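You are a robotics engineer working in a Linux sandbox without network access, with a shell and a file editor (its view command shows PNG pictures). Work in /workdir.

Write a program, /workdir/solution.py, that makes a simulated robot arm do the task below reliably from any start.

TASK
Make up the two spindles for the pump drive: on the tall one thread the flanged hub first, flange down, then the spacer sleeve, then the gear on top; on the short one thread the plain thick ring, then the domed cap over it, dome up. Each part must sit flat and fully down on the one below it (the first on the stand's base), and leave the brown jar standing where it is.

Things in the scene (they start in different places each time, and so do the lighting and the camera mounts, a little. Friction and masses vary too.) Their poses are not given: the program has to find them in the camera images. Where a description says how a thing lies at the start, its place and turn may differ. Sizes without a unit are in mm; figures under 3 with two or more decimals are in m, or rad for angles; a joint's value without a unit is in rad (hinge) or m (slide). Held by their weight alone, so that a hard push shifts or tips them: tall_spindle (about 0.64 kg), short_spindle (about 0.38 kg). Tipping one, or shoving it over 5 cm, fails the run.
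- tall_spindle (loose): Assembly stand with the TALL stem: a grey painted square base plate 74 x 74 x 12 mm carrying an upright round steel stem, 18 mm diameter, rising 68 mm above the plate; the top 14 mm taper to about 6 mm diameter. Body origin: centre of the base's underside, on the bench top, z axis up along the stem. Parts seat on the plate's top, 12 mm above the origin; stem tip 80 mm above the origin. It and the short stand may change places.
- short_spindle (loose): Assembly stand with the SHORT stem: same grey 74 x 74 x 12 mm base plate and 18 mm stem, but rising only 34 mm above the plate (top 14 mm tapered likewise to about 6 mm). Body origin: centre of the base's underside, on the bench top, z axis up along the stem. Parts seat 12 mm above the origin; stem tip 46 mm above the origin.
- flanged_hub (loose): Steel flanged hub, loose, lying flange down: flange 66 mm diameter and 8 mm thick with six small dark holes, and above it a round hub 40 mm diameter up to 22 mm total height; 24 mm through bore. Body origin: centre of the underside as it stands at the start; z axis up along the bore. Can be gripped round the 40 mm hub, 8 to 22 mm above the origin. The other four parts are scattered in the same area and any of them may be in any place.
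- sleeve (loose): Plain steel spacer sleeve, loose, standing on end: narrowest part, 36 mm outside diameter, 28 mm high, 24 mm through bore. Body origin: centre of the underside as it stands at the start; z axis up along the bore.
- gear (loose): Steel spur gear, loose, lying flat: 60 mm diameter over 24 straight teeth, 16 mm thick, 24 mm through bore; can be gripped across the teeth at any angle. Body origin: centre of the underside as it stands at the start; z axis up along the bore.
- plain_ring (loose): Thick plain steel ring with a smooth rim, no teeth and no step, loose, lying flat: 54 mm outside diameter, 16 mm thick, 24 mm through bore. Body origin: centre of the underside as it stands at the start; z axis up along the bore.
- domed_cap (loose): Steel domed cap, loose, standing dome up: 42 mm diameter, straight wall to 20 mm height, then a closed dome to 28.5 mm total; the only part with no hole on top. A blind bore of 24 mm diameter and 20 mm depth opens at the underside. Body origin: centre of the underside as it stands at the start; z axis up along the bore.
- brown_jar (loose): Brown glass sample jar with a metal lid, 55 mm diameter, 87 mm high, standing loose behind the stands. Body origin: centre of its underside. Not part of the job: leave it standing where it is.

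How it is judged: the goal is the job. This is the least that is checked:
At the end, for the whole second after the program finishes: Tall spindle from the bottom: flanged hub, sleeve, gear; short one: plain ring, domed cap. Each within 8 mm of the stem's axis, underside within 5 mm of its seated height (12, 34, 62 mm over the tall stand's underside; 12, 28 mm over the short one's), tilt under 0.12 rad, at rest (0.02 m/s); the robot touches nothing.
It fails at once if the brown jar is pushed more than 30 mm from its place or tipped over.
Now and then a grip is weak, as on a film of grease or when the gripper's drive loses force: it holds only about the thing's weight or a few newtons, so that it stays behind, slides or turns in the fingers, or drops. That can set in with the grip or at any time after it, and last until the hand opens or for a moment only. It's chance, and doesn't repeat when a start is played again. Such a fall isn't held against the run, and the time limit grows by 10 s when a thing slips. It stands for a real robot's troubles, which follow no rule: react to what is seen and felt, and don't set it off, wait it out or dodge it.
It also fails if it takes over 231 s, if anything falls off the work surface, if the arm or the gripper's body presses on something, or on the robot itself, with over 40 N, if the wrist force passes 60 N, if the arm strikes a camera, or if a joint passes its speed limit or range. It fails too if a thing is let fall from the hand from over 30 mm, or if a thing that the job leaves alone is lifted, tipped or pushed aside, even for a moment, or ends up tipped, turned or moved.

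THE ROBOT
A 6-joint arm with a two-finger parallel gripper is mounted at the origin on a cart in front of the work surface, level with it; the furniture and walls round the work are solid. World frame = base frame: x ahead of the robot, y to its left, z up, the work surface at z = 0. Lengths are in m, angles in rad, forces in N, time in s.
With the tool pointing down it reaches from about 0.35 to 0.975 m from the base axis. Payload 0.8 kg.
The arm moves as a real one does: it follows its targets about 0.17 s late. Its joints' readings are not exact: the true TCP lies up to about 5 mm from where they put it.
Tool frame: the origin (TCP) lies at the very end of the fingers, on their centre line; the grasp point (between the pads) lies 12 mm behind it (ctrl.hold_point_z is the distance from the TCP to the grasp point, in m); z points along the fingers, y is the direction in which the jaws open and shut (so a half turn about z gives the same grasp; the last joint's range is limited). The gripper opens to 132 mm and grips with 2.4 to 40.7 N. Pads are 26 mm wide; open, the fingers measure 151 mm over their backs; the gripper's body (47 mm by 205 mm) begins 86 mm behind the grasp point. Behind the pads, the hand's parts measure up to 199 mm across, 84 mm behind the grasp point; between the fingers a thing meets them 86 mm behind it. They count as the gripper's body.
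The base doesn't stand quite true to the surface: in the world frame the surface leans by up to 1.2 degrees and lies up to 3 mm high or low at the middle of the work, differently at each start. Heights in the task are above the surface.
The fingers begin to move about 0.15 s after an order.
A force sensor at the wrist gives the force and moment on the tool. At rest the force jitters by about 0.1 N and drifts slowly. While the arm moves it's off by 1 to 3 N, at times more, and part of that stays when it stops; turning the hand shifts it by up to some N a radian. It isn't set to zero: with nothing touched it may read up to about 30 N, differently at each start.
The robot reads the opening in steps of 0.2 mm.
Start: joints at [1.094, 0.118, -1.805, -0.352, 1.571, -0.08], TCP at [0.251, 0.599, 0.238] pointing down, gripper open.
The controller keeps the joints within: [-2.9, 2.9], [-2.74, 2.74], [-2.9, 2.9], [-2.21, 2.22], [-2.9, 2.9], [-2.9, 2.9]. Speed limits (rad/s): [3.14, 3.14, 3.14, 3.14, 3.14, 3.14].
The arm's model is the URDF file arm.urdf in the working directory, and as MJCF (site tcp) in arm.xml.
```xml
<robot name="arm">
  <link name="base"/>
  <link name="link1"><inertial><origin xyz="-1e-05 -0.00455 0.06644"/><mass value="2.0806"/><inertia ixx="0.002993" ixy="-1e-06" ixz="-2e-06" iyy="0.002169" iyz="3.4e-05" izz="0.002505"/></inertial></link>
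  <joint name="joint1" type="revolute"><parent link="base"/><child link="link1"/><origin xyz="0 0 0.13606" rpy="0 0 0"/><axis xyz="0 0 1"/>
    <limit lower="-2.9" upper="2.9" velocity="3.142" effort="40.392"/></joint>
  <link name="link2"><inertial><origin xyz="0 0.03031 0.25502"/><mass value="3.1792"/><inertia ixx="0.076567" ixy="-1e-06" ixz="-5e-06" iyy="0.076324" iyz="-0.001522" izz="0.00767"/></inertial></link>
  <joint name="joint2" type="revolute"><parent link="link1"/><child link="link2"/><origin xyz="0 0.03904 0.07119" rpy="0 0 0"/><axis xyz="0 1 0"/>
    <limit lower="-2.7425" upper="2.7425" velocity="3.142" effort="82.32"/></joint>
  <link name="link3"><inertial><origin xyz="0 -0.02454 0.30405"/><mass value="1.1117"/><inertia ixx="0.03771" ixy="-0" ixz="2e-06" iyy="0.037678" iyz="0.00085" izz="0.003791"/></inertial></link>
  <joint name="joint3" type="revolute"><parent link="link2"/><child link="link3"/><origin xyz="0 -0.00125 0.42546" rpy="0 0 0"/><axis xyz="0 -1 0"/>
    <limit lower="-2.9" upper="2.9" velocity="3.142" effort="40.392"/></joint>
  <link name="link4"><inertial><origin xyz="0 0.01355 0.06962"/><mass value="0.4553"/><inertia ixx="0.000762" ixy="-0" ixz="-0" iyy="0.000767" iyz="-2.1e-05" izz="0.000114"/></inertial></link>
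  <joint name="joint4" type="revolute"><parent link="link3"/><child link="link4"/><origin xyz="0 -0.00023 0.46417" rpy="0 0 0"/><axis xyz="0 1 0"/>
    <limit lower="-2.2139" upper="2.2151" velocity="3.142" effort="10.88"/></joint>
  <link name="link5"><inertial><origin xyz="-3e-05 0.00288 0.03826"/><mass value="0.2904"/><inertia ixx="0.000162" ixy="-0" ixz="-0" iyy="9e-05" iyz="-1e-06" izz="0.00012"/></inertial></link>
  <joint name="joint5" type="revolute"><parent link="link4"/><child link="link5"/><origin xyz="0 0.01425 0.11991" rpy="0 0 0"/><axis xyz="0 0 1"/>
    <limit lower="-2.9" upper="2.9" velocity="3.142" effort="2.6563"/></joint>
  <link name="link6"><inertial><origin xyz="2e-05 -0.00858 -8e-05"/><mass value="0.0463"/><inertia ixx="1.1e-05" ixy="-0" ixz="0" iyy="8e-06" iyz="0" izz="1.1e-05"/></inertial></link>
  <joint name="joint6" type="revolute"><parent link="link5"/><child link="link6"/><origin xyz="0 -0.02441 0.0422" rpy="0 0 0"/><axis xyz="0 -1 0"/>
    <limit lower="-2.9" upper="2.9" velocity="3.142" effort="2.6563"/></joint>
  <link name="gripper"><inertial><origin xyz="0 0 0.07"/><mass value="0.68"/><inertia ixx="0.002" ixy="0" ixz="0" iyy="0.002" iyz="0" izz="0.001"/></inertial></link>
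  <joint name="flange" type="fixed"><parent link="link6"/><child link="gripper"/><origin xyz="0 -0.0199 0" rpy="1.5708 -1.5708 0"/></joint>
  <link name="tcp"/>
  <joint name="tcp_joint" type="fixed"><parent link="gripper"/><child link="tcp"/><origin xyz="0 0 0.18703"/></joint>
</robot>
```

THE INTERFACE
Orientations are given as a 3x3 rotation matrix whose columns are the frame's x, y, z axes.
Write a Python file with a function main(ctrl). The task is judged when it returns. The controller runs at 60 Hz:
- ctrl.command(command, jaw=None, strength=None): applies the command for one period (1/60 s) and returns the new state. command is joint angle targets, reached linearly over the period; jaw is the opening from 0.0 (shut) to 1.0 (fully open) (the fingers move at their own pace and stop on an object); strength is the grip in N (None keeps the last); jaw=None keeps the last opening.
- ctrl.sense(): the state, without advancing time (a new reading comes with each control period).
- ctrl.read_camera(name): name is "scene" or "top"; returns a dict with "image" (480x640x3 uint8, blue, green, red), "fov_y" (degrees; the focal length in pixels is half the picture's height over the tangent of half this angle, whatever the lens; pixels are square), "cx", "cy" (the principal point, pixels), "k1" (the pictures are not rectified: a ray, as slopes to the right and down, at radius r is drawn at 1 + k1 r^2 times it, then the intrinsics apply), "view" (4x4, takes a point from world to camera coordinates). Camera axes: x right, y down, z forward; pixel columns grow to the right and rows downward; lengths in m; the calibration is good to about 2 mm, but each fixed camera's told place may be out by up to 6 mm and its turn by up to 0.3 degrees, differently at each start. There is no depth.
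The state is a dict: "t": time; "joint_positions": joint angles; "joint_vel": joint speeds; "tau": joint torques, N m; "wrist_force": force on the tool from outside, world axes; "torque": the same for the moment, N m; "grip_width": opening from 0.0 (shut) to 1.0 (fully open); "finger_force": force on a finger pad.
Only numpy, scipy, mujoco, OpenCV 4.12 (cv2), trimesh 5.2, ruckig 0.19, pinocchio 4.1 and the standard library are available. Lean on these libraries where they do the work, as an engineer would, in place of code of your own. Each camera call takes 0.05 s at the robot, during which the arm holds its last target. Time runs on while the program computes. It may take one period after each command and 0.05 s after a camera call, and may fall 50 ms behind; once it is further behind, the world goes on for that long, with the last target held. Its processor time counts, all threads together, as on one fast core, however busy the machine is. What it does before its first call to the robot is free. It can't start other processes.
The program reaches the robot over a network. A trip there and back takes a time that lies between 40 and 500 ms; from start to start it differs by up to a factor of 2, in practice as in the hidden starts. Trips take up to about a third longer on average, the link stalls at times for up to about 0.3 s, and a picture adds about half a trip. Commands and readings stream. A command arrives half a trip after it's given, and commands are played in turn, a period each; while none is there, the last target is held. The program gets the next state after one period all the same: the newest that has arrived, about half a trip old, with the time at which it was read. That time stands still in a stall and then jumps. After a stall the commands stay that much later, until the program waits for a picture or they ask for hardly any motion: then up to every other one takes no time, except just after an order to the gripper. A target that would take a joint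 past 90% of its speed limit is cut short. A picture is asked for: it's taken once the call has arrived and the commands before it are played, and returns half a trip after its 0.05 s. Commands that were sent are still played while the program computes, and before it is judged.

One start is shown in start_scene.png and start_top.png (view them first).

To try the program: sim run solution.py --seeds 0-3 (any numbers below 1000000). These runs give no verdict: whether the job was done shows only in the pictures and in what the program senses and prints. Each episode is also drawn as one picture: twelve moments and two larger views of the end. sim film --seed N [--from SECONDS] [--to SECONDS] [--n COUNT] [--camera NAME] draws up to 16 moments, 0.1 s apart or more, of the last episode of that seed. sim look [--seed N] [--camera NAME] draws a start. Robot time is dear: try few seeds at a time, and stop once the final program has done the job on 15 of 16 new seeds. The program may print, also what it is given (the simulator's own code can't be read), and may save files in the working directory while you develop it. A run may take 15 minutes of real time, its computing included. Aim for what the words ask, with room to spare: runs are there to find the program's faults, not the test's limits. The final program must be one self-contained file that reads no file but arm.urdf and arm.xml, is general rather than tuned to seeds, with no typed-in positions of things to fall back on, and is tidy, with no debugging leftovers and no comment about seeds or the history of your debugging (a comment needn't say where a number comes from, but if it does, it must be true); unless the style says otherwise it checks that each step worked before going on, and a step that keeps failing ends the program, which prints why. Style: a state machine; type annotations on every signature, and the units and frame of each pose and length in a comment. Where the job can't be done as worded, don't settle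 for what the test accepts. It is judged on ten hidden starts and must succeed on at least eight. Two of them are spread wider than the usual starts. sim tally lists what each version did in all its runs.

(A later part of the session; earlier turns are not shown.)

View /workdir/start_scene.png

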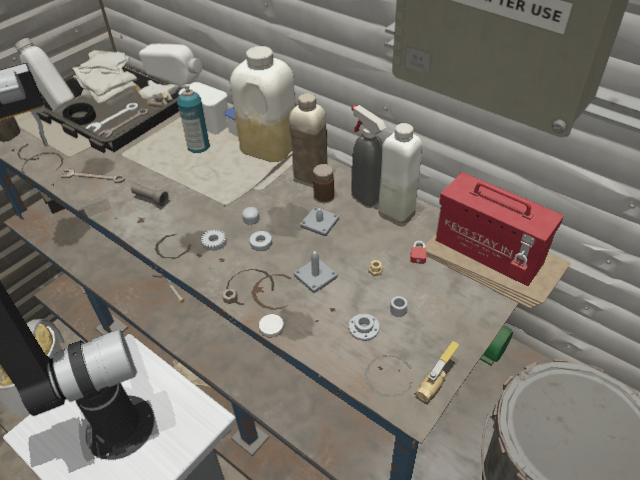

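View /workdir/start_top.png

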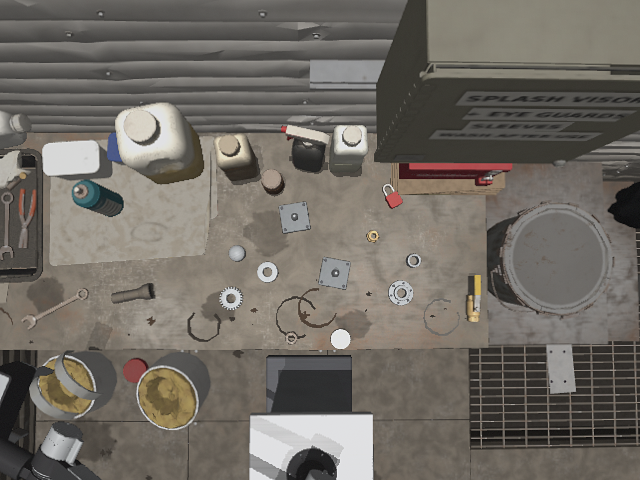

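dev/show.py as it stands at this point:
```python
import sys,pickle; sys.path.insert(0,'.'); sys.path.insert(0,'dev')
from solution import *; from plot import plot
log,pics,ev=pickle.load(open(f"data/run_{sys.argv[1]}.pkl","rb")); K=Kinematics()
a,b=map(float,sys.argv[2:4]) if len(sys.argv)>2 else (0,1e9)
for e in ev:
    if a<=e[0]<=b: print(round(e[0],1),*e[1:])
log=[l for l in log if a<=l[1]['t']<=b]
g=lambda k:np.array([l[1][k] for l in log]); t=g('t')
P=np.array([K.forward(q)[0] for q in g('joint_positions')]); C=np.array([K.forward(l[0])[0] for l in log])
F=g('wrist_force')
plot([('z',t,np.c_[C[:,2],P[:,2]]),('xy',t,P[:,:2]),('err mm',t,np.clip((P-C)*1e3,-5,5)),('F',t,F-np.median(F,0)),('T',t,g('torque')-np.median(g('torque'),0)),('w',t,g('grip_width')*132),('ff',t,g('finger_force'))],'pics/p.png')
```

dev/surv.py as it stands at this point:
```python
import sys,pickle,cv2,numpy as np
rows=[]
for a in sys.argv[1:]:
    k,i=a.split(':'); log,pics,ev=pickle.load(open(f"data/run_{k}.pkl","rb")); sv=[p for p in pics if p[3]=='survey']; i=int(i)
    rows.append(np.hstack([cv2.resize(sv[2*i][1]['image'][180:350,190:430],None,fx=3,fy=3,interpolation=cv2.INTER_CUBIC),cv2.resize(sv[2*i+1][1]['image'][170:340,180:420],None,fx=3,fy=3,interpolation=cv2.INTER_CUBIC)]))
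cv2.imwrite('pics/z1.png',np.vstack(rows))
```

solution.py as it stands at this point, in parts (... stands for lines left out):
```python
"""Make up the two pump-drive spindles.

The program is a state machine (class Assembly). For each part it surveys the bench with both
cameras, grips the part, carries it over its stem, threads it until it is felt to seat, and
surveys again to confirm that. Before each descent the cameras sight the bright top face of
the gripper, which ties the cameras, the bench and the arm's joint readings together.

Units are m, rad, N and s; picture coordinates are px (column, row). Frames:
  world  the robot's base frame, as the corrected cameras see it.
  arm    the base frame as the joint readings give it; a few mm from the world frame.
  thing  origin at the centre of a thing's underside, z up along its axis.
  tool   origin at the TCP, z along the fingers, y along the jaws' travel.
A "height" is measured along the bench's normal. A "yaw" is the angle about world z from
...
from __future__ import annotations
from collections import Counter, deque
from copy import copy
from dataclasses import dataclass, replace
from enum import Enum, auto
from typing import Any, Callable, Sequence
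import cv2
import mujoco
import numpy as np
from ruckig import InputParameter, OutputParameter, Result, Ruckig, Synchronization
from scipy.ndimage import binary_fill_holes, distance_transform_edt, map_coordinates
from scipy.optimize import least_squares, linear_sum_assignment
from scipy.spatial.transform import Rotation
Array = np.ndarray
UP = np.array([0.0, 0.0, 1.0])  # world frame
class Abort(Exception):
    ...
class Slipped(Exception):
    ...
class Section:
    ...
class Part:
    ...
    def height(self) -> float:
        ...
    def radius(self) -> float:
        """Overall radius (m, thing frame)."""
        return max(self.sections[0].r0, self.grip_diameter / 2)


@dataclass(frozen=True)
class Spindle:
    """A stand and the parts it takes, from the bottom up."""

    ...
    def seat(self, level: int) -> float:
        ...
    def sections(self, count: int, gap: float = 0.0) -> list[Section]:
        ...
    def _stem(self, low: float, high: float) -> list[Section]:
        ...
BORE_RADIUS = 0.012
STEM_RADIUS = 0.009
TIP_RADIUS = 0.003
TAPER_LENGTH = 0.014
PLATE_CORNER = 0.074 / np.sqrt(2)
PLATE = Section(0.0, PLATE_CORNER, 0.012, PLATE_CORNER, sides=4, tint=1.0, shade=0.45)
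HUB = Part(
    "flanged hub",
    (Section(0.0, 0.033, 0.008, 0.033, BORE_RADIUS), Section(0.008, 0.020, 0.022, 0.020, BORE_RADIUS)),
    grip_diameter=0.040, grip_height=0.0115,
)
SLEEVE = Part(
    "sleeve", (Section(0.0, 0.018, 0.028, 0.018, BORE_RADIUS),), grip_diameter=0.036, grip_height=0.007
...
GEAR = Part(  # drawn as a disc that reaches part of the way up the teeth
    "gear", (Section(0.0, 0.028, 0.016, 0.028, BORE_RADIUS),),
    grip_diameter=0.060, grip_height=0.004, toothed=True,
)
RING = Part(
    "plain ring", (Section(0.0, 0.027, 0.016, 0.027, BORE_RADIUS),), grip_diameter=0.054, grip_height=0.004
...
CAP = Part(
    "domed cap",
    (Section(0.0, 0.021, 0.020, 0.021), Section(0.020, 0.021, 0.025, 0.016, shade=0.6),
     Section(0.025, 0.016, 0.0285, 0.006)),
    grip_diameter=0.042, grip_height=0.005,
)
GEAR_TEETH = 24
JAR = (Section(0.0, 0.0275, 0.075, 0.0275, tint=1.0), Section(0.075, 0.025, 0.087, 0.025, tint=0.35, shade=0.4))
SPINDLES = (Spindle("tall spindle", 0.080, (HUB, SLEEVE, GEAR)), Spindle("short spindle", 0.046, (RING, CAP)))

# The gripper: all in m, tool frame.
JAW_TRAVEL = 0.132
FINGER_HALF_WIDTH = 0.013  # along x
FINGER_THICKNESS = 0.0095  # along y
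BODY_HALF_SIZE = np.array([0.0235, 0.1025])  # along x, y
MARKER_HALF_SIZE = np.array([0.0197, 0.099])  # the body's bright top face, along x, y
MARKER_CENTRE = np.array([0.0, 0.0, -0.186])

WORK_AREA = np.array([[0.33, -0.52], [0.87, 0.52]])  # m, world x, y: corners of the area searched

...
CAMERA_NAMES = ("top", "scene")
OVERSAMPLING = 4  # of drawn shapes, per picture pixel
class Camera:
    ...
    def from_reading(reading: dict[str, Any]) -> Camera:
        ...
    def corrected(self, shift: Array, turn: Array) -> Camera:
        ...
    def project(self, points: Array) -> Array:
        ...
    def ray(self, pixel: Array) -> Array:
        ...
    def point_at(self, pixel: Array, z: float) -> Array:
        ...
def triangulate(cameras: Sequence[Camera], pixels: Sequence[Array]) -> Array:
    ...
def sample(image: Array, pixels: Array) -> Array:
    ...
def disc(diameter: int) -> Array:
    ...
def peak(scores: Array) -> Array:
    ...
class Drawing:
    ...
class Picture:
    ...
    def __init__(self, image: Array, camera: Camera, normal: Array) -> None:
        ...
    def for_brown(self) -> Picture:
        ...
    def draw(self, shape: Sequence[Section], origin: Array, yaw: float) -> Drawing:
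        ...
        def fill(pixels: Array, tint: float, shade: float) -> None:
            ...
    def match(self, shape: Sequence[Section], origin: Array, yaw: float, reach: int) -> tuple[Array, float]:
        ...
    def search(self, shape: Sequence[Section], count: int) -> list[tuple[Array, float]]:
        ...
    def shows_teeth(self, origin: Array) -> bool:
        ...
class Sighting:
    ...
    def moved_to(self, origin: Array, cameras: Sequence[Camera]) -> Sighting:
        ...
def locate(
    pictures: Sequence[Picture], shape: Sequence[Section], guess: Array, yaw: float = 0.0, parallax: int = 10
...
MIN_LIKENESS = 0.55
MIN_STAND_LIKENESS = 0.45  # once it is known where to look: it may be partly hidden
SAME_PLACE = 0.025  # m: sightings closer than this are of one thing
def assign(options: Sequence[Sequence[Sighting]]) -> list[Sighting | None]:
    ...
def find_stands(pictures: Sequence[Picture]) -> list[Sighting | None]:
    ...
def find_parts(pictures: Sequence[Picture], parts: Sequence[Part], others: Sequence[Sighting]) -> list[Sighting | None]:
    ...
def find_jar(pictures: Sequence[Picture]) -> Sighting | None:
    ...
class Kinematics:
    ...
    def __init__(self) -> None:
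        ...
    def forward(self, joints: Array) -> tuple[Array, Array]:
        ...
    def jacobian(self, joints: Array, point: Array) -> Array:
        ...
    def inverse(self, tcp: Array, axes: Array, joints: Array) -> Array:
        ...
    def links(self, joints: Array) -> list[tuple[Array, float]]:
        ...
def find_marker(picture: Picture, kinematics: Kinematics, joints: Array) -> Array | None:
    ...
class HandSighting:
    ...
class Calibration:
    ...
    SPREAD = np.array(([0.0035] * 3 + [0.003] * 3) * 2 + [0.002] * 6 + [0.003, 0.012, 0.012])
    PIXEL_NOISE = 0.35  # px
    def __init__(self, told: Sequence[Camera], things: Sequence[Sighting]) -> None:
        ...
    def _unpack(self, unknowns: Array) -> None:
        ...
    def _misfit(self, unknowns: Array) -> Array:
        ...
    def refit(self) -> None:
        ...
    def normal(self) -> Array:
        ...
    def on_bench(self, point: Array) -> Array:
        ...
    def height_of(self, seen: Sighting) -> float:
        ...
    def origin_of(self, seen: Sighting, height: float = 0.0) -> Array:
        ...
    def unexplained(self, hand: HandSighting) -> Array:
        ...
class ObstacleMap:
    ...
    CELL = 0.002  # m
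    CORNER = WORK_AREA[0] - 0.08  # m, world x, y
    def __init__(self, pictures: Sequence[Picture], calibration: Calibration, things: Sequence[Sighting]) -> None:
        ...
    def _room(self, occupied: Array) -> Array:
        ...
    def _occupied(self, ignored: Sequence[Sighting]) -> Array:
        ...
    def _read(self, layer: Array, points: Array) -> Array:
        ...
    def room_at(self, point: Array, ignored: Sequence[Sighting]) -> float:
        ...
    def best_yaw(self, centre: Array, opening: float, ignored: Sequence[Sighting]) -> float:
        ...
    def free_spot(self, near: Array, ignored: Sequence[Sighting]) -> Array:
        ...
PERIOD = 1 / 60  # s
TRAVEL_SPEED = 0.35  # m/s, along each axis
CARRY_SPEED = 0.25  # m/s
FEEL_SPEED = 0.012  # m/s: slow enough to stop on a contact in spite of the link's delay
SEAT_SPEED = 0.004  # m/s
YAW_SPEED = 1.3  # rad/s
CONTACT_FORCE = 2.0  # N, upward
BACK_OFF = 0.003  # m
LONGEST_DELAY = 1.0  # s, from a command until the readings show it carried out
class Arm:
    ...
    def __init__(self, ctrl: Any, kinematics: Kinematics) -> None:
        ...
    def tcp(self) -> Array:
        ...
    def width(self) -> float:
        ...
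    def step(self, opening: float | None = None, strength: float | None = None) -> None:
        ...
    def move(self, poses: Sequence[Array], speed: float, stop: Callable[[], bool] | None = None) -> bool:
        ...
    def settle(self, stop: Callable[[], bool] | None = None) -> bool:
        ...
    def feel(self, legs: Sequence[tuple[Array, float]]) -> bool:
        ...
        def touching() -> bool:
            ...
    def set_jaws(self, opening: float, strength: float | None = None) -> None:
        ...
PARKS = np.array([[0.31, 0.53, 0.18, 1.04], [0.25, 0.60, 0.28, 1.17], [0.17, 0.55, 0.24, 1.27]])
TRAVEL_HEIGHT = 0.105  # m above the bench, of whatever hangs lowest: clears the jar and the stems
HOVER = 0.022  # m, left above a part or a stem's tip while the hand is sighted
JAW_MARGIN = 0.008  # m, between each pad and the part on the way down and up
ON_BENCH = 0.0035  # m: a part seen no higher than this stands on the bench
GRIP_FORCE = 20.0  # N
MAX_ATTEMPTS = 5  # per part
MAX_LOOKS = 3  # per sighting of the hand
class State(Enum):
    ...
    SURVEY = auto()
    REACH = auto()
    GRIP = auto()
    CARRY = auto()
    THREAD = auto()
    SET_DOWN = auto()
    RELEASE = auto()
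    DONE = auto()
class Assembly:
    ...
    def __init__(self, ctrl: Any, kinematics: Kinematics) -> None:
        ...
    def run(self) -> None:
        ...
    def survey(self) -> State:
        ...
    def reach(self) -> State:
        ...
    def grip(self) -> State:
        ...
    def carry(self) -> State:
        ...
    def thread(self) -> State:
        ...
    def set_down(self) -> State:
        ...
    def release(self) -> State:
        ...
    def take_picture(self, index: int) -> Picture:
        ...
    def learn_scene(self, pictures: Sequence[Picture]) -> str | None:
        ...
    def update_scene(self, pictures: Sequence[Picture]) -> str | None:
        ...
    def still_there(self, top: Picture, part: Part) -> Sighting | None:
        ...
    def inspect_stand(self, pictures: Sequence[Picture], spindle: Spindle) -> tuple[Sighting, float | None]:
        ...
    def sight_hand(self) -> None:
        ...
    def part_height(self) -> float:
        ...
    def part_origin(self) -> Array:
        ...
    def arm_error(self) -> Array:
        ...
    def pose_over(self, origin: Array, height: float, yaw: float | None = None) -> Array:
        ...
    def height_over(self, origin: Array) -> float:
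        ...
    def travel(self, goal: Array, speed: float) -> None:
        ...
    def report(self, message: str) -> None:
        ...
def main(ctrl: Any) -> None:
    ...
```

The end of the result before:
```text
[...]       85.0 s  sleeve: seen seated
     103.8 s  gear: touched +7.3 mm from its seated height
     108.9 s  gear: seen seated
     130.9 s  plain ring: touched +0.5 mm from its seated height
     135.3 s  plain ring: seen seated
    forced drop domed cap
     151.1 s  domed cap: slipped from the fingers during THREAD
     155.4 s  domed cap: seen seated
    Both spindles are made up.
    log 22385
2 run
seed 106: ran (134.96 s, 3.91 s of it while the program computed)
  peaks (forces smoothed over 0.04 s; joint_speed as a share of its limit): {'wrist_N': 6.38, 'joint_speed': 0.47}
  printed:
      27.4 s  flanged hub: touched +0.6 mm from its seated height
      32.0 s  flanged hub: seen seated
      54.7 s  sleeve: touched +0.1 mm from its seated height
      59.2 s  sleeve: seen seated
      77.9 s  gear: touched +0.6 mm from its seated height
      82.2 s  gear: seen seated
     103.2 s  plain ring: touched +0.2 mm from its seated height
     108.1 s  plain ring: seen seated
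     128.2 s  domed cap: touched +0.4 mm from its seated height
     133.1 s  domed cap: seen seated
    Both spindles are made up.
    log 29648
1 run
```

```bash
cd /workdir; wc solution.py; sed -n '560,1200p' solution.py
```

```bash
cd /workdir; for k in 14784 22385 29648; do python dev/show.py $k | grep stands | sed -n '2p;$p'; done; python - <<'E'
import sys,pickle; sys.path.insert(0,'.')
from solution import *
K=Kinematics(); np.set_printoptions(precision=1,suppress=True,linewidth=200)
for k in (14784,22385,29648):
    log,pics,ev=pickle.load(open(f"data/run_{k}.pkl","rb"))
    t=np.array([l[1]['t'] for l in log]); P=np.array([K.forward(l[1]['joint_positions'])[0] for l in log])*1e3
    o=[]
    for e in ev:
        if e[1]=='carry':
            i=np.searchsorted(t,e[0]); Q=P[i:i+200]-P[i]; d=np.linalg.norm(Q[:,:2],axis=1); o.append([d[:np.argmax(Q[:,2]>h)].max() for h in(2,25)])
    print(np.array(o).T)
E
```

```text
 1139  6549 56841 solution.py
        """All residuals, as multiples of their expected size."""
        self._unpack(unknowns)
        misses = []  # px
        for thing in self.things:
            origin = self.on_bench(triangulate(self.cameras, thing.pixels))
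            misses += [camera.project(origin) - pixel for camera, pixel in zip(self.cameras, thing.pixels)]
        for hand in self.hands:
            marker = hand.position + hand.jacobian @ self.joint_offsets
            misses.append(self.cameras[hand.camera].project(marker) - hand.pixel)
        return np.append(unknowns, np.ravel(misses) / self.PIXEL_NOISE)

    def refit(self) -> None:
        """Fit the unknowns to everything seen so far."""
        fit = least_squares(self._misfit, self.unknowns, loss="soft_l1", f_scale=1.5, max_nfev=8, ftol=1e-3)
        self._unpack(fit.x)

    @property
    def normal(self) -> Array:
        """The bench's unit normal (world frame)."""
        normal = np.append(-self.plane[1:], 1.0)
        return normal / np.linalg.norm(normal)

    def on_bench(self, point: Array) -> Array:
        """The point of the bench under or over each `point` (m, world frame)."""
        z = self.plane[0] + (point[..., :2] - WORK_AREA.mean(0)) @ self.plane[1:]
        return np.concatenate([point[..., :2], np.asarray(z)[..., None]], axis=-1)

    def height_of(self, seen: Sighting) -> float:
        """Height (m) of a thing's origin above the bench, from both cameras."""
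        origin = triangulate(self.cameras, seen.pixels)
        return float(origin[2] - self.on_bench(origin)[2])

    def origin_of(self, seen: Sighting, height: float = 0.0) -> Array:
        """A thing's origin (m, world frame), given its `height` (m) above the bench."""
        origin = seen.origin
        for _ in range(2):
            origin = self.cameras[0].point_at(seen.pixels[0], self.on_bench(origin)[2] + height)
        return origin

    def unexplained(self, hand: HandSighting) -> Array:
        """How far (m, world frame) the top camera saw the hand from where the fit puts it."""
        marker = hand.position + hand.jacobian @ self.joint_offsets
        return self.cameras[0].point_at(hand.pixel, marker[2]) - marker


# ------------------------------------------------------------------------------------------
# Room for the hand
# ------------------------------------------------------------------------------------------


class ObstacleMap:
    """What stands on the bench, on a grid in world x, y.

    Both pictures are laid onto the bench's plane. Stains and shadows coincide there, whereas
    solid things do not. The job's own things are then replaced by their true footprints.
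    """

    CELL = 0.002  # m
    CORNER = WORK_AREA[0] - 0.08  # m, world x, y

    def __init__(self, pictures: Sequence[Picture], calibration: Calibration, things: Sequence[Sighting]) -> None:
        axes = [np.arange(low, high, self.CELL) for low, high in zip(self.CORNER, WORK_AREA[1] + 0.08)]
        self.grid = np.stack(np.meshgrid(*axes, indexing="ij"), -1)  # m, world x, y
        self.things = things
        layers, known = [], np.zeros(self.grid.shape[:2], bool)
        for picture in pictures:
            cover = np.zeros_like(picture.bright)
            for thing in things:
                drawing = picture.draw(thing.shape, thing.origin, thing.yaw)
                rows, cols = np.nonzero(cv2.erode(drawing.mask, disc(3)))
                cover[(rows + drawing.corner[1]) % cover.shape[0], (cols + drawing.corner[0]) % cover.shape[1]] = 1
            pixels = np.float32(picture.camera.project(calibration.on_bench(self.grid)))
            laid = cv2.remap(np.dstack([picture.bright, 2 * picture.hue, cover]), pixels, None, cv2.INTER_LINEAR)
            layers.append(cv2.GaussianBlur(laid[..., :2], (0, 0), 1.2))
            known |= laid[..., 2] > 0.5
        difference = layers[0] - layers[1]
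        parallax = np.linalg.norm(difference - np.median(difference, axis=(0, 1)), axis=2)
        glare = layers[0][..., 0] - np.median(layers[0][..., 0]) > 0.45  # a plain pale top shows no parallax
        solid = cv2.morphologyEx(np.uint8(((parallax > 0.22) | glare) & ~known), cv2.MORPH_CLOSE, disc(5))
        solid = cv2.morphologyEx(solid, cv2.MORPH_OPEN, disc(3))
        solid = cv2.morphologyEx(np.uint8(binary_fill_holes(solid)), cv2.MORPH_OPEN, disc(5))
        # Bulky things at the back may be tall enough to meet the gripper's body. In front,
        # a bulky patch is only the floor beyond the bench's edge.
        bulky = cv2.morphologyEx(solid, cv2.MORPH_OPEN, disc(31))
        in_front = self.grid[..., 0] < WORK_AREA[:, 0].mean()
        merged = cv2.morphologyEx(np.uint8((parallax > 0.15) & ~known & ~in_front), cv2.MORPH_CLOSE, disc(9))
        self.bulky = cv2.morphologyEx(merged, cv2.MORPH_OPEN, disc(29)) > 0
        self.clutter = (solid > 0) & ~((cv2.dilate(bulky, disc(5)) > 0) & in_front)

    def _room(self, occupied: Array) -> Array:
        """Each cell's distance (m) from the occupied ones, negative inside them."""
        return self.CELL * (distance_transform_edt(~occupied) - distance_transform_edt(occupied))

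    def _occupied(self, ignored: Sequence[Sighting]) -> Array:
        """The cells under clutter and under the job's things, bar the `ignored` ones."""
        occupied = np.uint8(self.clutter)
        for thing in self.things:
            if not any(thing is other for other in ignored):
                base = thing.shape[0]
                angles = thing.yaw + (np.arange(base.sides) + 0.5) * 2 * np.pi / base.sides
                outline = thing.origin[:2] + (base.r0 + self.CELL) * np.column_stack([np.cos(angles), np.sin(angles)])
                cv2.fillConvexPoly(occupied, np.int32(np.round((outline - self.CORNER) / self.CELL)[:, ::-1]), 1)
        return occupied > 0

    def _read(self, layer: Array, points: Array) -> Array:
        """A layer's values at points (m, world x, y)."""
        return sample(layer, ((points - self.CORNER) / self.CELL)[..., ::-1])

    def room_at(self, point: Array, ignored: Sequence[Sighting]) -> float:
        """Distance (m) from `point` (m, world frame) to the nearest thing but the `ignored` ones."""
        return float(self._read(self._room(self._occupied(ignored)), point[None, :2])[0])

    def best_yaw(self, centre: Array, opening: float, ignored: Sequence[Sighting]) -> float:
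        """The tool's yaw (rad) that leaves the hand the most room at `centre` (m, world frame).

        `opening` is the jaws' (m). Given room enough, the body is set across the arm, where
        the cameras see all of its marker.
        """
        inner = opening / 2 - 0.005
        fingers = [(x, side * y) for x in np.linspace(-FINGER_HALF_WIDTH, FINGER_HALF_WIDTH, 7)
                   for y in np.linspace(inner, opening / 2 + FINGER_THICKNESS, 4) for side in (1, -1)]
        body = [BODY_HALF_SIZE * (x, y) for x in (1, -1) for y in np.linspace(-1, 1, 9)]
        turns = np.radians(np.arange(-90, 90, 5))
        yaws = np.arctan2(centre[1], centre[0]) + turns
        rooms = []
        for outline, occupied in ((fingers, self._occupied(ignored)), (body, self.bulky)):
            x, y = np.array(outline).T
            cos, sin = np.cos(yaws)[:, None], np.sin(yaws)[:, None]
            points = centre[:2] + np.stack([cos * x + sin * y, sin * x - cos * y], -1)
            rooms.append(self._read(self._room(occupied), points).min(1))
        best = np.argmax(np.minimum(rooms[0], 0.015) + 0.5 * np.minimum(rooms[1], 0.030) - 0.002 * np.abs(turns))
        return float(yaws[best])

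    def free_spot(self, near: Array, ignored: Sequence[Sighting]) -> Array:
        """A place (m, world x, y) close to `near` (m, world frame) with room to set a part down."""
        room = np.minimum(self._room(self._occupied(ignored)), 0.065)
        worth = room - 0.05 * np.linalg.norm(self.grid - near[:2], axis=2)
        inside = np.all((self.grid > WORK_AREA[0] + 0.08) & (self.grid < WORK_AREA[1] - 0.15), axis=2)
        return self.grid[inside][np.argmax(worth[inside])]


# ------------------------------------------------------------------------------------------
# Motion
# ------------------------------------------------------------------------------------------

PERIOD = 1 / 60  # s
TRAVEL_SPEED = 0.35  # m/s, along each axis
CARRY_SPEED = 0.25  # m/s
FEEL_SPEED = 0.012  # m/s: slow enough to stop on a contact in spite of the link's delay
SEAT_SPEED = 0.004  # m/s
YAW_SPEED = 1.3  # rad/s
CONTACT_FORCE = 2.0  # N, upward
BACK_OFF = 0.003  # m
LONGEST_DELAY = 1.0  # s, from a command until the readings show it carried out


class Arm:
    """Moves the downward-pointing tool. A pose is (x, y, z, yaw): m and rad, arm frame."""

    def __init__(self, ctrl: Any, kinematics: Kinematics) -> None:
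        self.ctrl, self.kinematics = ctrl, kinematics
        self.state = ctrl.sense()
        self.joints = np.array(self.state["joint_positions"], float)  # rad, last commanded
        tcp, axes = kinematics.forward(self.joints)
        self.pose = np.append(tcp, np.arctan2(axes[1, 0], axes[0, 0]))  # last commanded
        self.normal = UP  # arm frame: the tool points against it
        self.normal_goal = UP
        self.held_width: float | None = None  # m, while a part is carried
        self.recent: deque[dict[str, Any]] = deque([self.state], maxlen=12)  # the latest distinct states

    @property
    def tcp(self) -> Array:
        """The TCP by the latest joint readings (m, arm frame)."""
        return self.kinematics.forward(self.state["joint_positions"])[0]

    @property
    def width(self) -> float:
        """The jaws' opening by the latest reading (m)."""
        return float(self.state["grip_width"]) * JAW_TRAVEL

    def step(self, opening: float | None = None, strength: float | None = None) -> None:
        """Command the pose for one period, optionally with an `opening` (m) and a grip (N)."""
        self.normal = self.normal + np.clip(self.normal_goal - self.normal, -0.001, 0.001)
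        z = -self.normal / np.linalg.norm(self.normal)
        y = np.cross(z, [np.cos(self.pose[3]), np.sin(self.pose[3]), 0.0])
        y /= np.linalg.norm(y)
        self.joints = self.kinematics.inverse(self.pose[:3], np.column_stack([np.cross(y, z), y, z]), self.joints)
        jaw = None if opening is None else opening / JAW_TRAVEL
        self.state = self.ctrl.command(self.joints, jaw=jaw, strength=strength)
        if self.state["t"] > self.recent[-1]["t"]:
            self.recent.append(dict(self.state))
        if self.held_width is not None and self.width < self.held_width - 0.006:
            raise Slipped

    def move(self, poses: Sequence[Array], speed: float, stop: Callable[[], bool] | None = None) -> bool:
        """Pass through `poses` at up to `speed` (m/s), rounding corners; True if `stop` cut it short."""
        generator, request, result = Ruckig(4, PERIOD), InputParameter(4), OutputParameter(4)
        request.synchronization = Synchronization.Phase
        request.current_position = self.pose
        request.max_velocity = [speed] * 3 + [YAW_SPEED]
        request.max_acceleration = [0.8] * 3 + [3.0]
        request.max_jerk = [4.0] * 3 + [15.0]
        for index, pose in enumerate(poses):
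            request.target_position = pose
            status = Result.Working
            while status == Result.Working:
                status = generator.update(request, result)
                result.pass_to_input(request)
                self.pose = np.array(result.new_position)
                self.step()
                if stop is not None and stop():
                    return True
                if index < len(poses) - 1 and np.linalg.norm((pose - self.pose)[:3]) < 0.012:
                    break
        return False

    def settle(self, stop: Callable[[], bool] | None = None) -> bool:
        """Wait until the tool is at rest at the pose; True if `stop` cut it short.

        Joint friction can leave it a few mm off, which the servos trim on the next slow move.
        """
        start = self.state["t"]
        for _ in range(round(5.0 / PERIOD)):
            self.step()
            if stop is not None and stop():
                return True
            tolerance = 0.0007 if self.state["t"] - start < LONGEST_DELAY else 0.010  # m
            still = np.ptp([state["joint_positions"] for state in self.recent], axis=0).max() < 0.0012
            if still and np.linalg.norm(self.tcp - self.pose[:3]) < tolerance:
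                return False
        raise Abort("the arm does not come to rest at its target")

    def feel(self, legs: Sequence[tuple[Array, float]]) -> bool:
        """From rest, descend through (pose, speed in m/s) legs; True if a contact ended that.

        After a contact the tool backs off by BACK_OFF, slowly, so that the servos unload.
        """
        unloaded = np.median([state["wrist_force"][2] for state in self.recent])

        def touching() -> bool:
            return all(self.recent[-i]["wrist_force"][2] - unloaded > CONTACT_FORCE for i in (1, 2, 3))

        if not any(self.move([pose], speed, touching) for pose, speed in legs) and not self.settle(touching):
            return False
        contact = np.append(self.pose[:2], [self.tcp[2], self.pose[3]])
        self.move([contact], TRAVEL_SPEED)
        self.move([contact + [0.0, 0.0, BACK_OFF, 0.0]], SEAT_SPEED)
        return True

    def set_jaws(self, opening: float, strength: float | None = None) -> None:
        """Send the jaws to `opening` (m) and wait until they are there or have stopped on a thing."""
        self.held_width = None
        start = self.width
        self.step(opening, strength)
        for _ in range(round(2.5 / PERIOD)):
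            self.step()
            stopped = np.ptp([state["grip_width"] for state in self.recent]) * JAW_TRAVEL < 0.0005
            if abs(self.width - opening) < 0.001 or (stopped and abs(self.width - start) > 0.003):
                return


# ------------------------------------------------------------------------------------------
# The job
# ------------------------------------------------------------------------------------------

# Poses (m and rad, arm frame) out of both cameras' way. Each casts the arm's shadow elsewhere.
PARKS = np.array([[0.31, 0.53, 0.18, 1.04], [0.25, 0.60, 0.28, 1.17], [0.17, 0.55, 0.24, 1.27]])
TRAVEL_HEIGHT = 0.105  # m above the bench, of whatever hangs lowest: clears the jar and the stems
HOVER = 0.022  # m, left above a part or a stem's tip while the hand is sighted
JAW_MARGIN = 0.008  # m, between each pad and the part on the way down and up
ON_BENCH = 0.0035  # m: a part seen no higher than this stands on the bench
GRIP_FORCE = 20.0  # N
MAX_ATTEMPTS = 5  # per part
MAX_LOOKS = 3  # per sighting of the hand


class State(Enum):
    """The steps of the job."""

    SURVEY = auto()
    REACH = auto()
    GRIP = auto()
    CARRY = auto()
    THREAD = auto()
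    SET_DOWN = auto()
< truncated lines 287-304 >
...       self.spindle, self.part = SPINDLES[0], SPINDLES[0].parts[0]  # being worked on
        self.felt_seated = False  # whether that part was felt to stop at its seated height
        self.hand_error = np.zeros(3)  # m, world frame: what the calibration leaves unexplained here

    def run(self) -> None:
        """Step through the states until the job is done."""
        steps: dict[State, Callable[[], State]] = {
            State.SURVEY: self.survey, State.REACH: self.reach, State.GRIP: self.grip,
            State.CARRY: self.carry, State.THREAD: self.thread, State.SET_DOWN: self.set_down,
            State.RELEASE: self.release,
        }
        state = State.SURVEY
        while state is not State.DONE:
            try:
                state = steps[state]()
            except Slipped:
                self.report(f"slipped from the fingers during {state.name}")
                state = State.RELEASE

    # States

    def survey(self) -> State:
        """Look at the bench from a park pose, confirm what is seated and choose the next part."""
        for park in PARKS:
            self.travel(park, TRAVEL_SPEED)
            pictures = [self.take_picture(index) for index in range(len(CAMERA_NAMES))]
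            missing = self.learn_scene(pictures) if self.calibration is None else self.update_scene(pictures)
            if missing is None:
                break
        else:
            raise Abort(f"cannot find the {missing} standing upright")
        for spindle in SPINDLES:
            if self.seated[spindle] < len(spindle.parts):
                self.spindle, self.part = spindle, spindle.parts[self.seated[spindle]]
                self.attempts[self.part] += 1
                if self.attempts[self.part] > MAX_ATTEMPTS:
                    raise Abort(f"the {self.part.name} is not seated after {MAX_ATTEMPTS} attempts")
                return State.REACH
        return State.DONE

    def reach(self) -> State:
        """Hover over the part with the jaws open, and sight the hand there."""
        self.felt_seated = False
        seen = self.loose[self.part]
        opening = self.part.grip_diameter + 2 * JAW_MARGIN
        yaw = self.obstacles.best_yaw(seen.origin, opening, [seen])
        self.arm.step(opening, GRIP_FORCE)
        self.travel(self.pose_over(self.part_origin(), self.part.height + HOVER, yaw), TRAVEL_SPEED)
        self.sight_hand()
        return State.GRIP

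    def grip(self) -> State:
        """Lower the fingers round the part, close them and check its diameter."""
        part, origin = self.part, self.part_origin()
        askew = self.part_height() > 0.0
        self.arm.move([self.pose_over(origin, part.height + 0.004)], CARRY_SPEED)
        self.arm.settle()
        if self.arm.feel([(self.pose_over(origin, part.grip_height), FEEL_SPEED)]):
            height = self.height_over(origin) - BACK_OFF
            self.report(f"the fingers touched something {1000 * height:.0f} mm above its underside")
            if height > part.height - 0.004:
                return State.RELEASE
            askew |= height > part.grip_height + 0.003
        self.arm.set_jaws(0.0, GRIP_FORCE)
        if not -0.0045 < self.arm.width - part.grip_diameter < 0.002:  # the pads give a little
            self.report(f"the jaws closed to {1000 * self.arm.width:.1f} mm, which is not its diameter")
            return State.RELEASE
        if self.arm.state["finger_force"] < GRIP_FORCE / 2:
            self.report("the grip is weak")
            return State.RELEASE
        self.arm.held_width = self.arm.width
        return State.SET_DOWN if askew else State.CARRY

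    def carry(self) -> State:
        """Bring the part over its stem, and sight the hand there."""
        stand = self.stands[self.spindle]
        opening = self.part.grip_diameter + 2 * JAW_MARGIN
        yaw = self.obstacles.best_yaw(stand.origin, opening, [stand, self.loose[self.part]])
        height = self.spindle.tip + HOVER + self.part.grip_height
        self.travel(self.pose_over(self.calibration.origin_of(stand), height, yaw), CARRY_SPEED)
        self.sight_hand()
        return State.THREAD

    def thread(self) -> State:
        """Lower the part down the stem until it is felt to seat."""
        origin = self.calibration.origin_of(self.stands[self.spindle])
        tip = self.spindle.tip + self.part.grip_height  # m, the TCP's height with the part at the tip
        seat = self.spindle.seat(self.seated[self.spindle]) + self.part.grip_height
        self.arm.move([self.pose_over(origin, tip + 0.015)], CARRY_SPEED)
        self.arm.settle()
        touched = self.arm.feel([
            (self.pose_over(origin, seat + 0.002), 1.25 * FEEL_SPEED),
            (self.pose_over(origin, seat - 0.005), SEAT_SPEED),
        ])
        gap = self.height_over(origin) - seat - touched * BACK_OFF
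        self.report(f"{'touched' if touched else 'no contact'} {1000 * gap:+.1f} mm from its seated height")
        self.felt_seated = touched and abs(gap) < 0.003
        # A part that has crept down in the fingers touches early, but is on the stem all the same.
        return State.RELEASE if gap < min(tip - seat - 0.005, 0.020) else State.SET_DOWN

    def set_down(self) -> State:
        """Stand a part that may be crooked in the fingers on the bench, to be gripped afresh."""
        ignored = [self.loose[self.part]]
        origin = self.calibration.on_bench(self.obstacles.free_spot(self.arm.pose, ignored))
        self.travel(self.pose_over(origin, self.part.grip_height + 0.025), CARRY_SPEED)
        self.arm.settle()
        self.arm.feel([(self.pose_over(origin, 0.001), 0.7 * FEEL_SPEED)])
        return State.RELEASE

    def release(self) -> State:
        """Open the jaws clear of the part."""
        opening = self.part.grip_diameter + 2 * JAW_MARGIN
        for _ in range(2):
            self.arm.set_jaws(opening, GRIP_FORCE)
            if self.arm.width > opening - 0.004:
                return State.SURVEY
        raise Abort("the jaws do not open")

    # Seeing

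    def take_picture(self, index: int) -> Picture:
        """A picture from one of CAMERA_NAMES, with the best calibration so far."""
        reading = self.ctrl.read_camera(CAMERA_NAMES[index])
        self.arm.state = self.ctrl.sense()
        if self.calibration is None:
            return Picture(reading["image"], Camera.from_reading(reading), UP)
        return Picture(reading["image"], self.calibration.cameras[index], self.calibration.normal)

    def learn_scene(self, pictures: Sequence[Picture]) -> str | None:
        """Identify everything at the start and fit the bench; returns the name of a thing not found."""
        stands = find_stands(pictures)
        if any(stand is None for stand in stands):
            return "two stands"
        parts = [part for spindle in SPINDLES for part in spindle.parts]
        loose = find_parts(pictures, parts, stands)
        for part, seen in zip(parts, loose):
            if seen is None:
                return part.name
        self.stands = dict(zip(SPINDLES, stands))
        self.lookalikes = [seen for seen in find_parts(pictures, parts, stands + loose) if seen is not None]
        self.calibration = Calibration([picture.camera for picture in pictures], stands + loose)
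        cameras = self.calibration.cameras
        self.loose = {part: seen.moved_to(self.calibration.origin_of(seen), cameras) for part, seen in zip(parts, loose)}
        for picture, camera in zip(pictures, cameras):
            picture.camera, picture.normal = camera, self.calibration.normal
        return self.update_scene(pictures)

    def update_scene(self, pictures: Sequence[Picture]) -> str | None:
        """Find the stands and the parts again; returns the name of a needed thing not found."""
        found: dict[Part, Sighting | None] = {}
        for spindle in SPINDLES:
            stand, gap = self.inspect_stand(pictures, spindle)
            if stand.likeness < MIN_STAND_LIKENESS:
                return spindle.name
            self.stands[spindle] = stand
            if gap == 0.0:
                self.seated[spindle] += 1
                self.report("seen seated")
            elif gap is not None:
                height = spindle.seat(self.seated[spindle]) + gap
                origin = self.calibration.origin_of(stand) + height * self.calibration.normal
                found[self.part] = replace(stand, shape=self.part.sections).moved_to(origin, self.calibration.cameras)
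                self.report("seen stuck above its seat")
        parts = [part for spindle in SPINDLES for part in spindle.parts[self.seated[spindle]:]]
        for part in parts:
            if part not in found and (seen := self.still_there(pictures[0], part)) is not None:
                found[part] = seen
        stands, strays = list(self.stands.values()), [part for part in parts if part not in found]
        found.update(zip(strays, find_parts(pictures, strays, [*stands, *found.values(), *self.lookalikes])))
        self.loose = found
        if parts and found[parts[0]] is None:
            return parts[0].name
        jar = find_jar(pictures)
        jars = [jar] if jar is not None and abs(self.calibration.height_of(jar)) < 0.008 else []
        things = stands + jars + [seen for seen in found.values() if seen is not None]
        self.obstacles = ObstacleMap(pictures, self.calibration, things)
        return None

    def still_there(self, top: Picture, part: Part) -> Sighting | None:
        """The part, if the top camera shows it where it stood on the bench; a stack may hide it from the other."""
        last = self.loose[part]
        if last is None or abs(self.calibration.height_of(last)) > ON_BENCH:
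            return None
        pixel, likeness = top.match(part.sections, self.calibration.origin_of(last), 0.0, 3)
        if likeness < MIN_LIKENESS + 0.1 or np.linalg.norm(pixel - last.pixels[0]) > 2.0:
            return None
        origin = self.calibration.origin_of(replace(last, pixels=(pixel,)))
        return last.moved_to(origin, self.calibration.cameras)

    def inspect_stand(self, pictures: Sequence[Picture], spindle: Spindle) -> tuple[Sighting, float | None]:
        """Find a stand again, with the present part's height over its seat (m) if it is on this stem."""
        last, count = self.stands[spindle], self.seated[spindle]
        shapes: dict[float | None, list[Section]] = {None: spindle.sections(count)}
        if self.attempts[self.part] and spindle.parts[count:count + 1] == (self.part,):
            shapes |= {gap: spindle.sections(count + 1, gap) for gap in (0.0, 0.008, 0.016)}
        origin = self.calibration.origin_of(last)
        fits = [(locate(pictures, shape, origin, last.yaw, parallax=2), gap) for gap, shape in shapes.items()]
        # A shadow across the stand can hide a part's small gain in likeness, so touch has a say too.
        credit = 0.04 if self.felt_seated else 0.015
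        return max(fits, key=lambda fit: fit[0].likeness + credit * (fit[1] == 0.0))

    def sight_hand(self) -> None:
        """Let the arm come to rest, find its marker in both cameras and refine the calibration."""
        self.arm.settle()
        for _ in range(MAX_LOOKS):
            hands = {}
            for index in reversed(range(len(CAMERA_NAMES))):
                picture = self.take_picture(index)
                joints = np.array(self.arm.state["joint_positions"])
                pixel = find_marker(picture, self.kinematics, joints)
                if pixel is not None:
                    tcp, axes = self.kinematics.forward(joints)
                    jacobian = self.kinematics.jacobian(joints, MARKER_CENTRE)[:3]
                    hands[index] = HandSighting(index, pixel, tcp + axes @ MARKER_CENTRE, jacobian)
            if len({hand.camera for hand in self.calibration.hands}.union(hands)) == len(CAMERA_NAMES):
                break
        else:
            raise Abort("the cameras cannot find the gripper")
        self.calibration.hands += hands.values()
        self.calibration.refit()
        self.hand_error = self.calibration.unexplained(hands[0]) if 0 in hands else np.zeros(3)
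        self.arm.normal_goal = self.calibration.normal

    # Geometry

    def part_height(self) -> float:
        """Height (m) of the present part's origin: exactly 0 unless it lies on something."""
        seen = self.loose[self.part]
        height = self.calibration.height_of(seen)
        supported = self.obstacles.room_at(seen.origin, [seen]) < self.part.radius + 0.005
        return height if supported and height > ON_BENCH else 0.0

    def part_origin(self) -> Array:
        """Where the present part was last seen (m, world frame)."""
        return self.calibration.origin_of(self.loose[self.part], self.part_height())

    def arm_error(self) -> Array:
        """The true TCP less the TCP by the joint readings, near the present pose (m, world frame)."""
        jacobian = self.kinematics.jacobian(self.arm.joints, np.zeros(3))[:3]
        return jacobian @ self.calibration.joint_offsets + self.hand_error

    def pose_over(self, origin: Array, height: float, yaw: float | None = None) -> Array:
        """The arm pose that puts the TCP `height` (m) over `origin` (m, world frame)."""
        tcp = origin + height * self.calibration.normal - self.arm_error()
        return np.append(tcp, self.arm.pose[3] if yaw is None else yaw)

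    def height_over(self, origin: Array) -> float:
        """Height (m) of the commanded TCP over `origin` (m, world frame)."""
        return float((self.arm.pose[:3] + self.arm_error() - origin) @ self.calibration.normal)

    def travel(self, goal: Array, speed: float) -> None:
        """Go to a pose (arm frame) at up to `speed` (m/s): up, across above everything, and down."""
        poses = [goal]
        if self.calibration is not None:
            height = TRAVEL_HEIGHT + (0.0 if self.arm.held_width is None else self.part.grip_height)
            start, end = self.arm.pose.copy(), goal.copy()
            for pose in (start, end):
                rise = max(height - pose[2] + self.calibration.on_bench(pose)[2], 0.0)
                pose[:3] += rise * self.calibration.normal
            if start[2] - self.arm.pose[2] > 0.01:  # joint friction swings a brisk lift-off sideways
                self.arm.move([self.arm.pose + np.append(0.006 * self.calibration.normal, 0.0)], FEEL_SPEED)
            poses = [start, end, goal]
        self.arm.move(poses, speed)

    def report(self, message: str) -> None:
        """Print what became of the present part."""
        print(f"{self.arm.state['t']:6.1f} s  {self.part.name}: {message}")


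def main(ctrl: Any) -> None:
    """Make up both spindles, or print why that could not be done."""
    cv2.setNumThreads(1)
    try:
        Assembly(ctrl, Kinematics()).run()
    except Abort as reason:
        print(f"Stopped: {reason}.")
    else:
        print("Both spindles are made up.")
```

```text
24.9 stands [[615.96, 127.55, 2.57, 0.86], [634.48, -59.56, 19.08, 0.84]]
144.5 stands [[615.8, 127.78, 2.44, 0.82], [637.44, -61.07, 18.98, 0.8]]
24.9 stands [[530.52, -188.99, 18.9, 0.82], [677.64, 158.52, 7.35, 0.88]]
155.4 stands [[531.39, -188.07, 18.72, 0.76], [680.47, 157.05, 7.59, 0.85]]
32.0 stands [[543.32, 147.48, 56.09, 0.77], [656.68, 4.36, 65.26, 0.86]]
133.1 stands [[543.75, 148.04, 55.75, 0.8], [656.84, 4.62, 65.29, 0.8]]
[[2.8 2.6 2.7 2.7 2.4 2.7]
 [6.8 5.7 4.5 6.5 5.7 6.1]]
[[2.9 2.6 2.7 2.6 2.6 2.6]
 [5.8 6.1 5.  6.5 6.8 5.4]]
[[3.  2.7 2.1 2.8 2.9]
 [6.7 5.5 6.5 5.7 5.5]]
```

```bash
cd /workdir; python - <<'E'
s=open('solution.py').read()
def between(a,b,new):
    global s
    i=s.index(a); j=s.index(b,i); s=s[:i]+new+s[j:]
def rep(a,b):
    global s
    assert s.count(a)==1,(a,s.count(a)); s=s.replace(a,b)
between("    def sight_hand(","    # Geometry",'''    def sight_hand(self) -> bool:
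        """Find the resting hand's marker and refine the calibration; True if both cameras saw it."""
        self.arm.settle()
        hands = {}
        for index in reversed(range(len(CAMERA_NAMES))):
            picture = self.take_picture(index)
            joints = np.array(self.arm.state["joint_positions"])
            pixel = find_marker(picture, self.kinematics, joints)
            if pixel is None:
                self.report(f"the {CAMERA_NAMES[index]} camera does not see the hand here")
                continue
            tcp, axes = self.kinematics.forward(joints)
            jacobian = self.kinematics.jacobian(joints, MARKER_CENTRE)[:3]
            hands[index] = HandSighting(index, pixel, tcp + axes @ MARKER_CENTRE, jacobian)
        self.calibration.hands += hands.values()
        self.calibration.refit()
        self.hand_error = self.calibration.unexplained(hands[0]) if 0 in hands else np.zeros(3)
        self.arm.normal_goal = self.calibration.normal
        return len(hands) == len(CAMERA_NAMES)

''')
rep("    SURVEY = auto()\n","    SURVEY = auto()\n    CALIBRATE = auto()\n")
between("            State.SURVEY: self.survey,","        }\n",'''            State.SURVEY: self.survey, State.CALIBRATE: self.calibrate, State.REACH: self.reach,
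            State.GRIP: self.grip, State.CARRY: self.carry, State.THREAD: self.thread,
            State.SET_DOWN: self.set_down, State.RELEASE: self.release,
''')
rep('''                return State.REACH
        return State.DONE
''','''                return State.REACH if self.calibration.hands else State.CALIBRATE
        return State.DONE

    def calibrate(self) -> State:
        """Show the hand to both cameras at a safe height, before it goes near anything."""
        for pose in SHOW_POSES:
            self.travel(pose, TRAVEL_SPEED)
            if self.sight_hand():
                return State.REACH
        raise Abort("the cameras cannot find the gripper")
''')
rep("MAX_LOOKS = 3  # per sighting of the hand\n","")
rep("TRAVEL_HEIGHT = 0.105","# Poses (m and rad, arm frame) in both cameras' view, above everything in the work area.\nSHOW_POSES = np.array([[0.52, 0.0, 0.14, 0.0], [0.52, -0.1, 0.14, 0.5], [0.52, 0.1, 0.16, -0.4]])\nTRAVEL_HEIGHT = 0.105")
between("        # Bulky things at the back","    def _room(",'''        # Bulky things at the back may be tall enough to meet the gripper's body. In front,
        # a bulky patch is only the floor beyond the bench's edge.
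        in_front = self.grid[..., 0] < WORK_AREA[:, 0].mean()
        floor = in_front & (cv2.dilate(cv2.morphologyEx(solid, cv2.MORPH_OPEN, disc(31)), disc(5)) > 0)
        at_back = cv2.morphologyEx(np.uint8((parallax > 0.15) & ~known & ~in_front), cv2.MORPH_CLOSE, disc(9))
        self.bulky = cv2.morphologyEx(at_back, cv2.MORPH_OPEN, disc(29)) > 0
        self.clutter = (solid > 0) & ~floor

''')
rep('''        self.loose = {part: seen.moved_to(self.calibration.origin_of(seen), cameras) for part, seen in zip(parts, loose)}
''','''        for part, seen in zip(parts, loose):
            self.loose[part] = seen.moved_to(self.calibration.origin_of(seen), cameras)
''')
rep('''        """Overall radius (m, thing frame)."""
        return max(self.sections[0].r0, self.grip_diameter / 2)
''','''        """Overall radius (m, thing frame)."""
        return max(self.sections[0].r0, self.grip_diameter / 2)

    @property
    def opening(self) -> float:
        """The jaws' opening (m, along tool y) on the way down to the part and up from it."""
        return self.grip_diameter + 2 * JAW_MARGIN
''')
rep("JAW_MARGIN = 0.008  # m, between each pad and the part on the way down and up\n","")
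rep("JAW_TRAVEL = 0.132\n","JAW_TRAVEL = 0.132\nJAW_MARGIN = 0.008  # left between each open pad and a part\n")
s=s.replace("        opening = self.part.grip_diameter + 2 * JAW_MARGIN\n","")
rep("best_yaw(seen.origin, opening,","best_yaw(seen.origin, self.part.opening,")
rep("self.arm.step(opening, GRIP_FORCE)","self.arm.step(self.part.opening, GRIP_FORCE)")
rep("best_yaw(stand.origin, opening,","best_yaw(stand.origin, self.part.opening,")
rep("self.arm.set_jaws(opening, GRIP_FORCE)\n            if self.arm.width > opening - 0.004:","self.arm.set_jaws(self.part.opening, GRIP_FORCE)\n            if self.arm.width > self.part.opening - 0.004:")
rep("surveys again to confirm that. Before each descent the cameras sight the bright top face of\nthe gripper, which ties the cameras, the bench and the arm's joint readings together.",
    "surveys again to confirm that. Before each descent the cameras sight the bright top face of\nthe gripper, which ties the cameras, the bench and the arm's joint readings together. A part\nthat slips is looked for and gripped again, provided it has landed the right way up.")
open('solution.py','w').write(s)
import ast
for n in ast.walk(ast.parse(s)):
    if isinstance(n,ast.FunctionDef):
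        assert n.returns is not None and all(a.annotation or a.arg=='self' for a in n.args.args),n.name
print(max(map(len,s.splitlines())))
E
python dev/t5.py | wc -l; time sim run solution.py --seeds 2000-2003
```

```text
120
40
seed 2000: ran (149.12 s, 4.28 s of it while the program computed)
  peaks (forces smoothed over 0.04 s; joint_speed as a share of its limit): {'wrist_N': 6.38, 'joint_speed': 0.48}
  printed:
      27.8 s  flanged hub: touched +0.4 mm from its seated height
      32.7 s  flanged hub: seen seated
      53.5 s  sleeve: touched +0.7 mm from its seated height
      58.4 s  sleeve: seen seated
      76.6 s  gear: touched +0.8 mm from its seated height
      81.4 s  gear: seen seated
      92.0 s  plain ring: slipped from the fingers during CARRY
     119.2 s  plain ring: touched -0.2 mm from its seated height
     123.8 s  plain ring: seen seated
     142.7 s  domed cap: touched +1.2 mm from its seated height
     147.4 s  domed cap: seen seated
    Both spindles are made up.
seed 2001: ran (132.13 s, 3.85 s of it while the program computed)
  peaks (forces smoothed over 0.04 s; joint_speed as a share of its limit): {'wrist_N': 5.59, 'joint_speed': 0.37}
  printed:
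      26.1 s  flanged hub: touched +0.6 mm from its seated height
      31.3 s  flanged hub: seen seated
      52.7 s  sleeve: touched +1.3 mm from its seated height
      57.8 s  sleeve: seen seated
      76.3 s  gear: touched +1.7 mm from its seated height
      81.3 s  gear: seen seated
     102.8 s  plain ring: touched -0.8 mm from its seated height
     107.4 s  plain ring: seen seated
     125.8 s  domed cap: touched +1.0 mm from its seated height
     130.4 s  domed cap: seen seated
    Both spindles are made up.
seed 2002: ran (131.27 s, 3.82 s of it while the program computed)
  peaks (forces smoothed over 0.04 s; joint_speed as a share of its limit): {'wrist_N': 6.89, 'joint_speed': 0.29}
  printed:
      27.3 s  flanged hub: touched -0.3 mm from its seated height
      32.1 s  flanged hub: seen seated
      53.5 s  sleeve: touched -0.4 mm from its seated height
      58.3 s  sleeve: seen seated
      77.7 s  gear: touched -1.1 mm from its seated height
      82.3 s  gear: seen seated
     101.5 s  plain ring: touched -0.1 mm from its seated height
     106.1 s  plain ring: seen seated
     125.2 s  domed cap: touched +0.2 mm from its seated height
     129.5 s  domed cap: seen seated
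    Both spindles are made up.
seed 2003: ran (130.92 s, 3.83 s of it while the program computed)
  peaks (forces smoothed over 0.04 s; joint_speed as a share of its limit): {'wrist_N': 6.37, 'joint_speed': 0.42}
  printed:
      28.4 s  flanged hub: touched -0.8 mm from its seated height
      33.0 s  flanged hub: seen seated
      53.2 s  sleeve: touched +1.0 mm from its seated height
      57.6 s  sleeve: seen seated
      76.0 s  gear: touched +0.9 mm from its seated height
      80.4 s  gear: seen seated
     101.2 s  plain ring: touched -0.2 mm from its seated height
     105.5 s  plain ring: seen seated
     124.9 s  domed cap: touched +0.6 mm from its seated height
     129.1 s  domed cap: seen seated
    Both spindles are made up.
seed 2000 drawn, picture: /workdir/pics/film_68_2000.png
seed 2001 drawn, picture: /workdir/pics/film_68_2001.png
seed 2002 drawn, picture: /workdir/pics/film_68_2002.png
seed 2003 drawn, picture: /workdir/pics/film_68_2003.png
4 run

real	3m25.133s
user	0m0.024s
sys	0m0.004s
```

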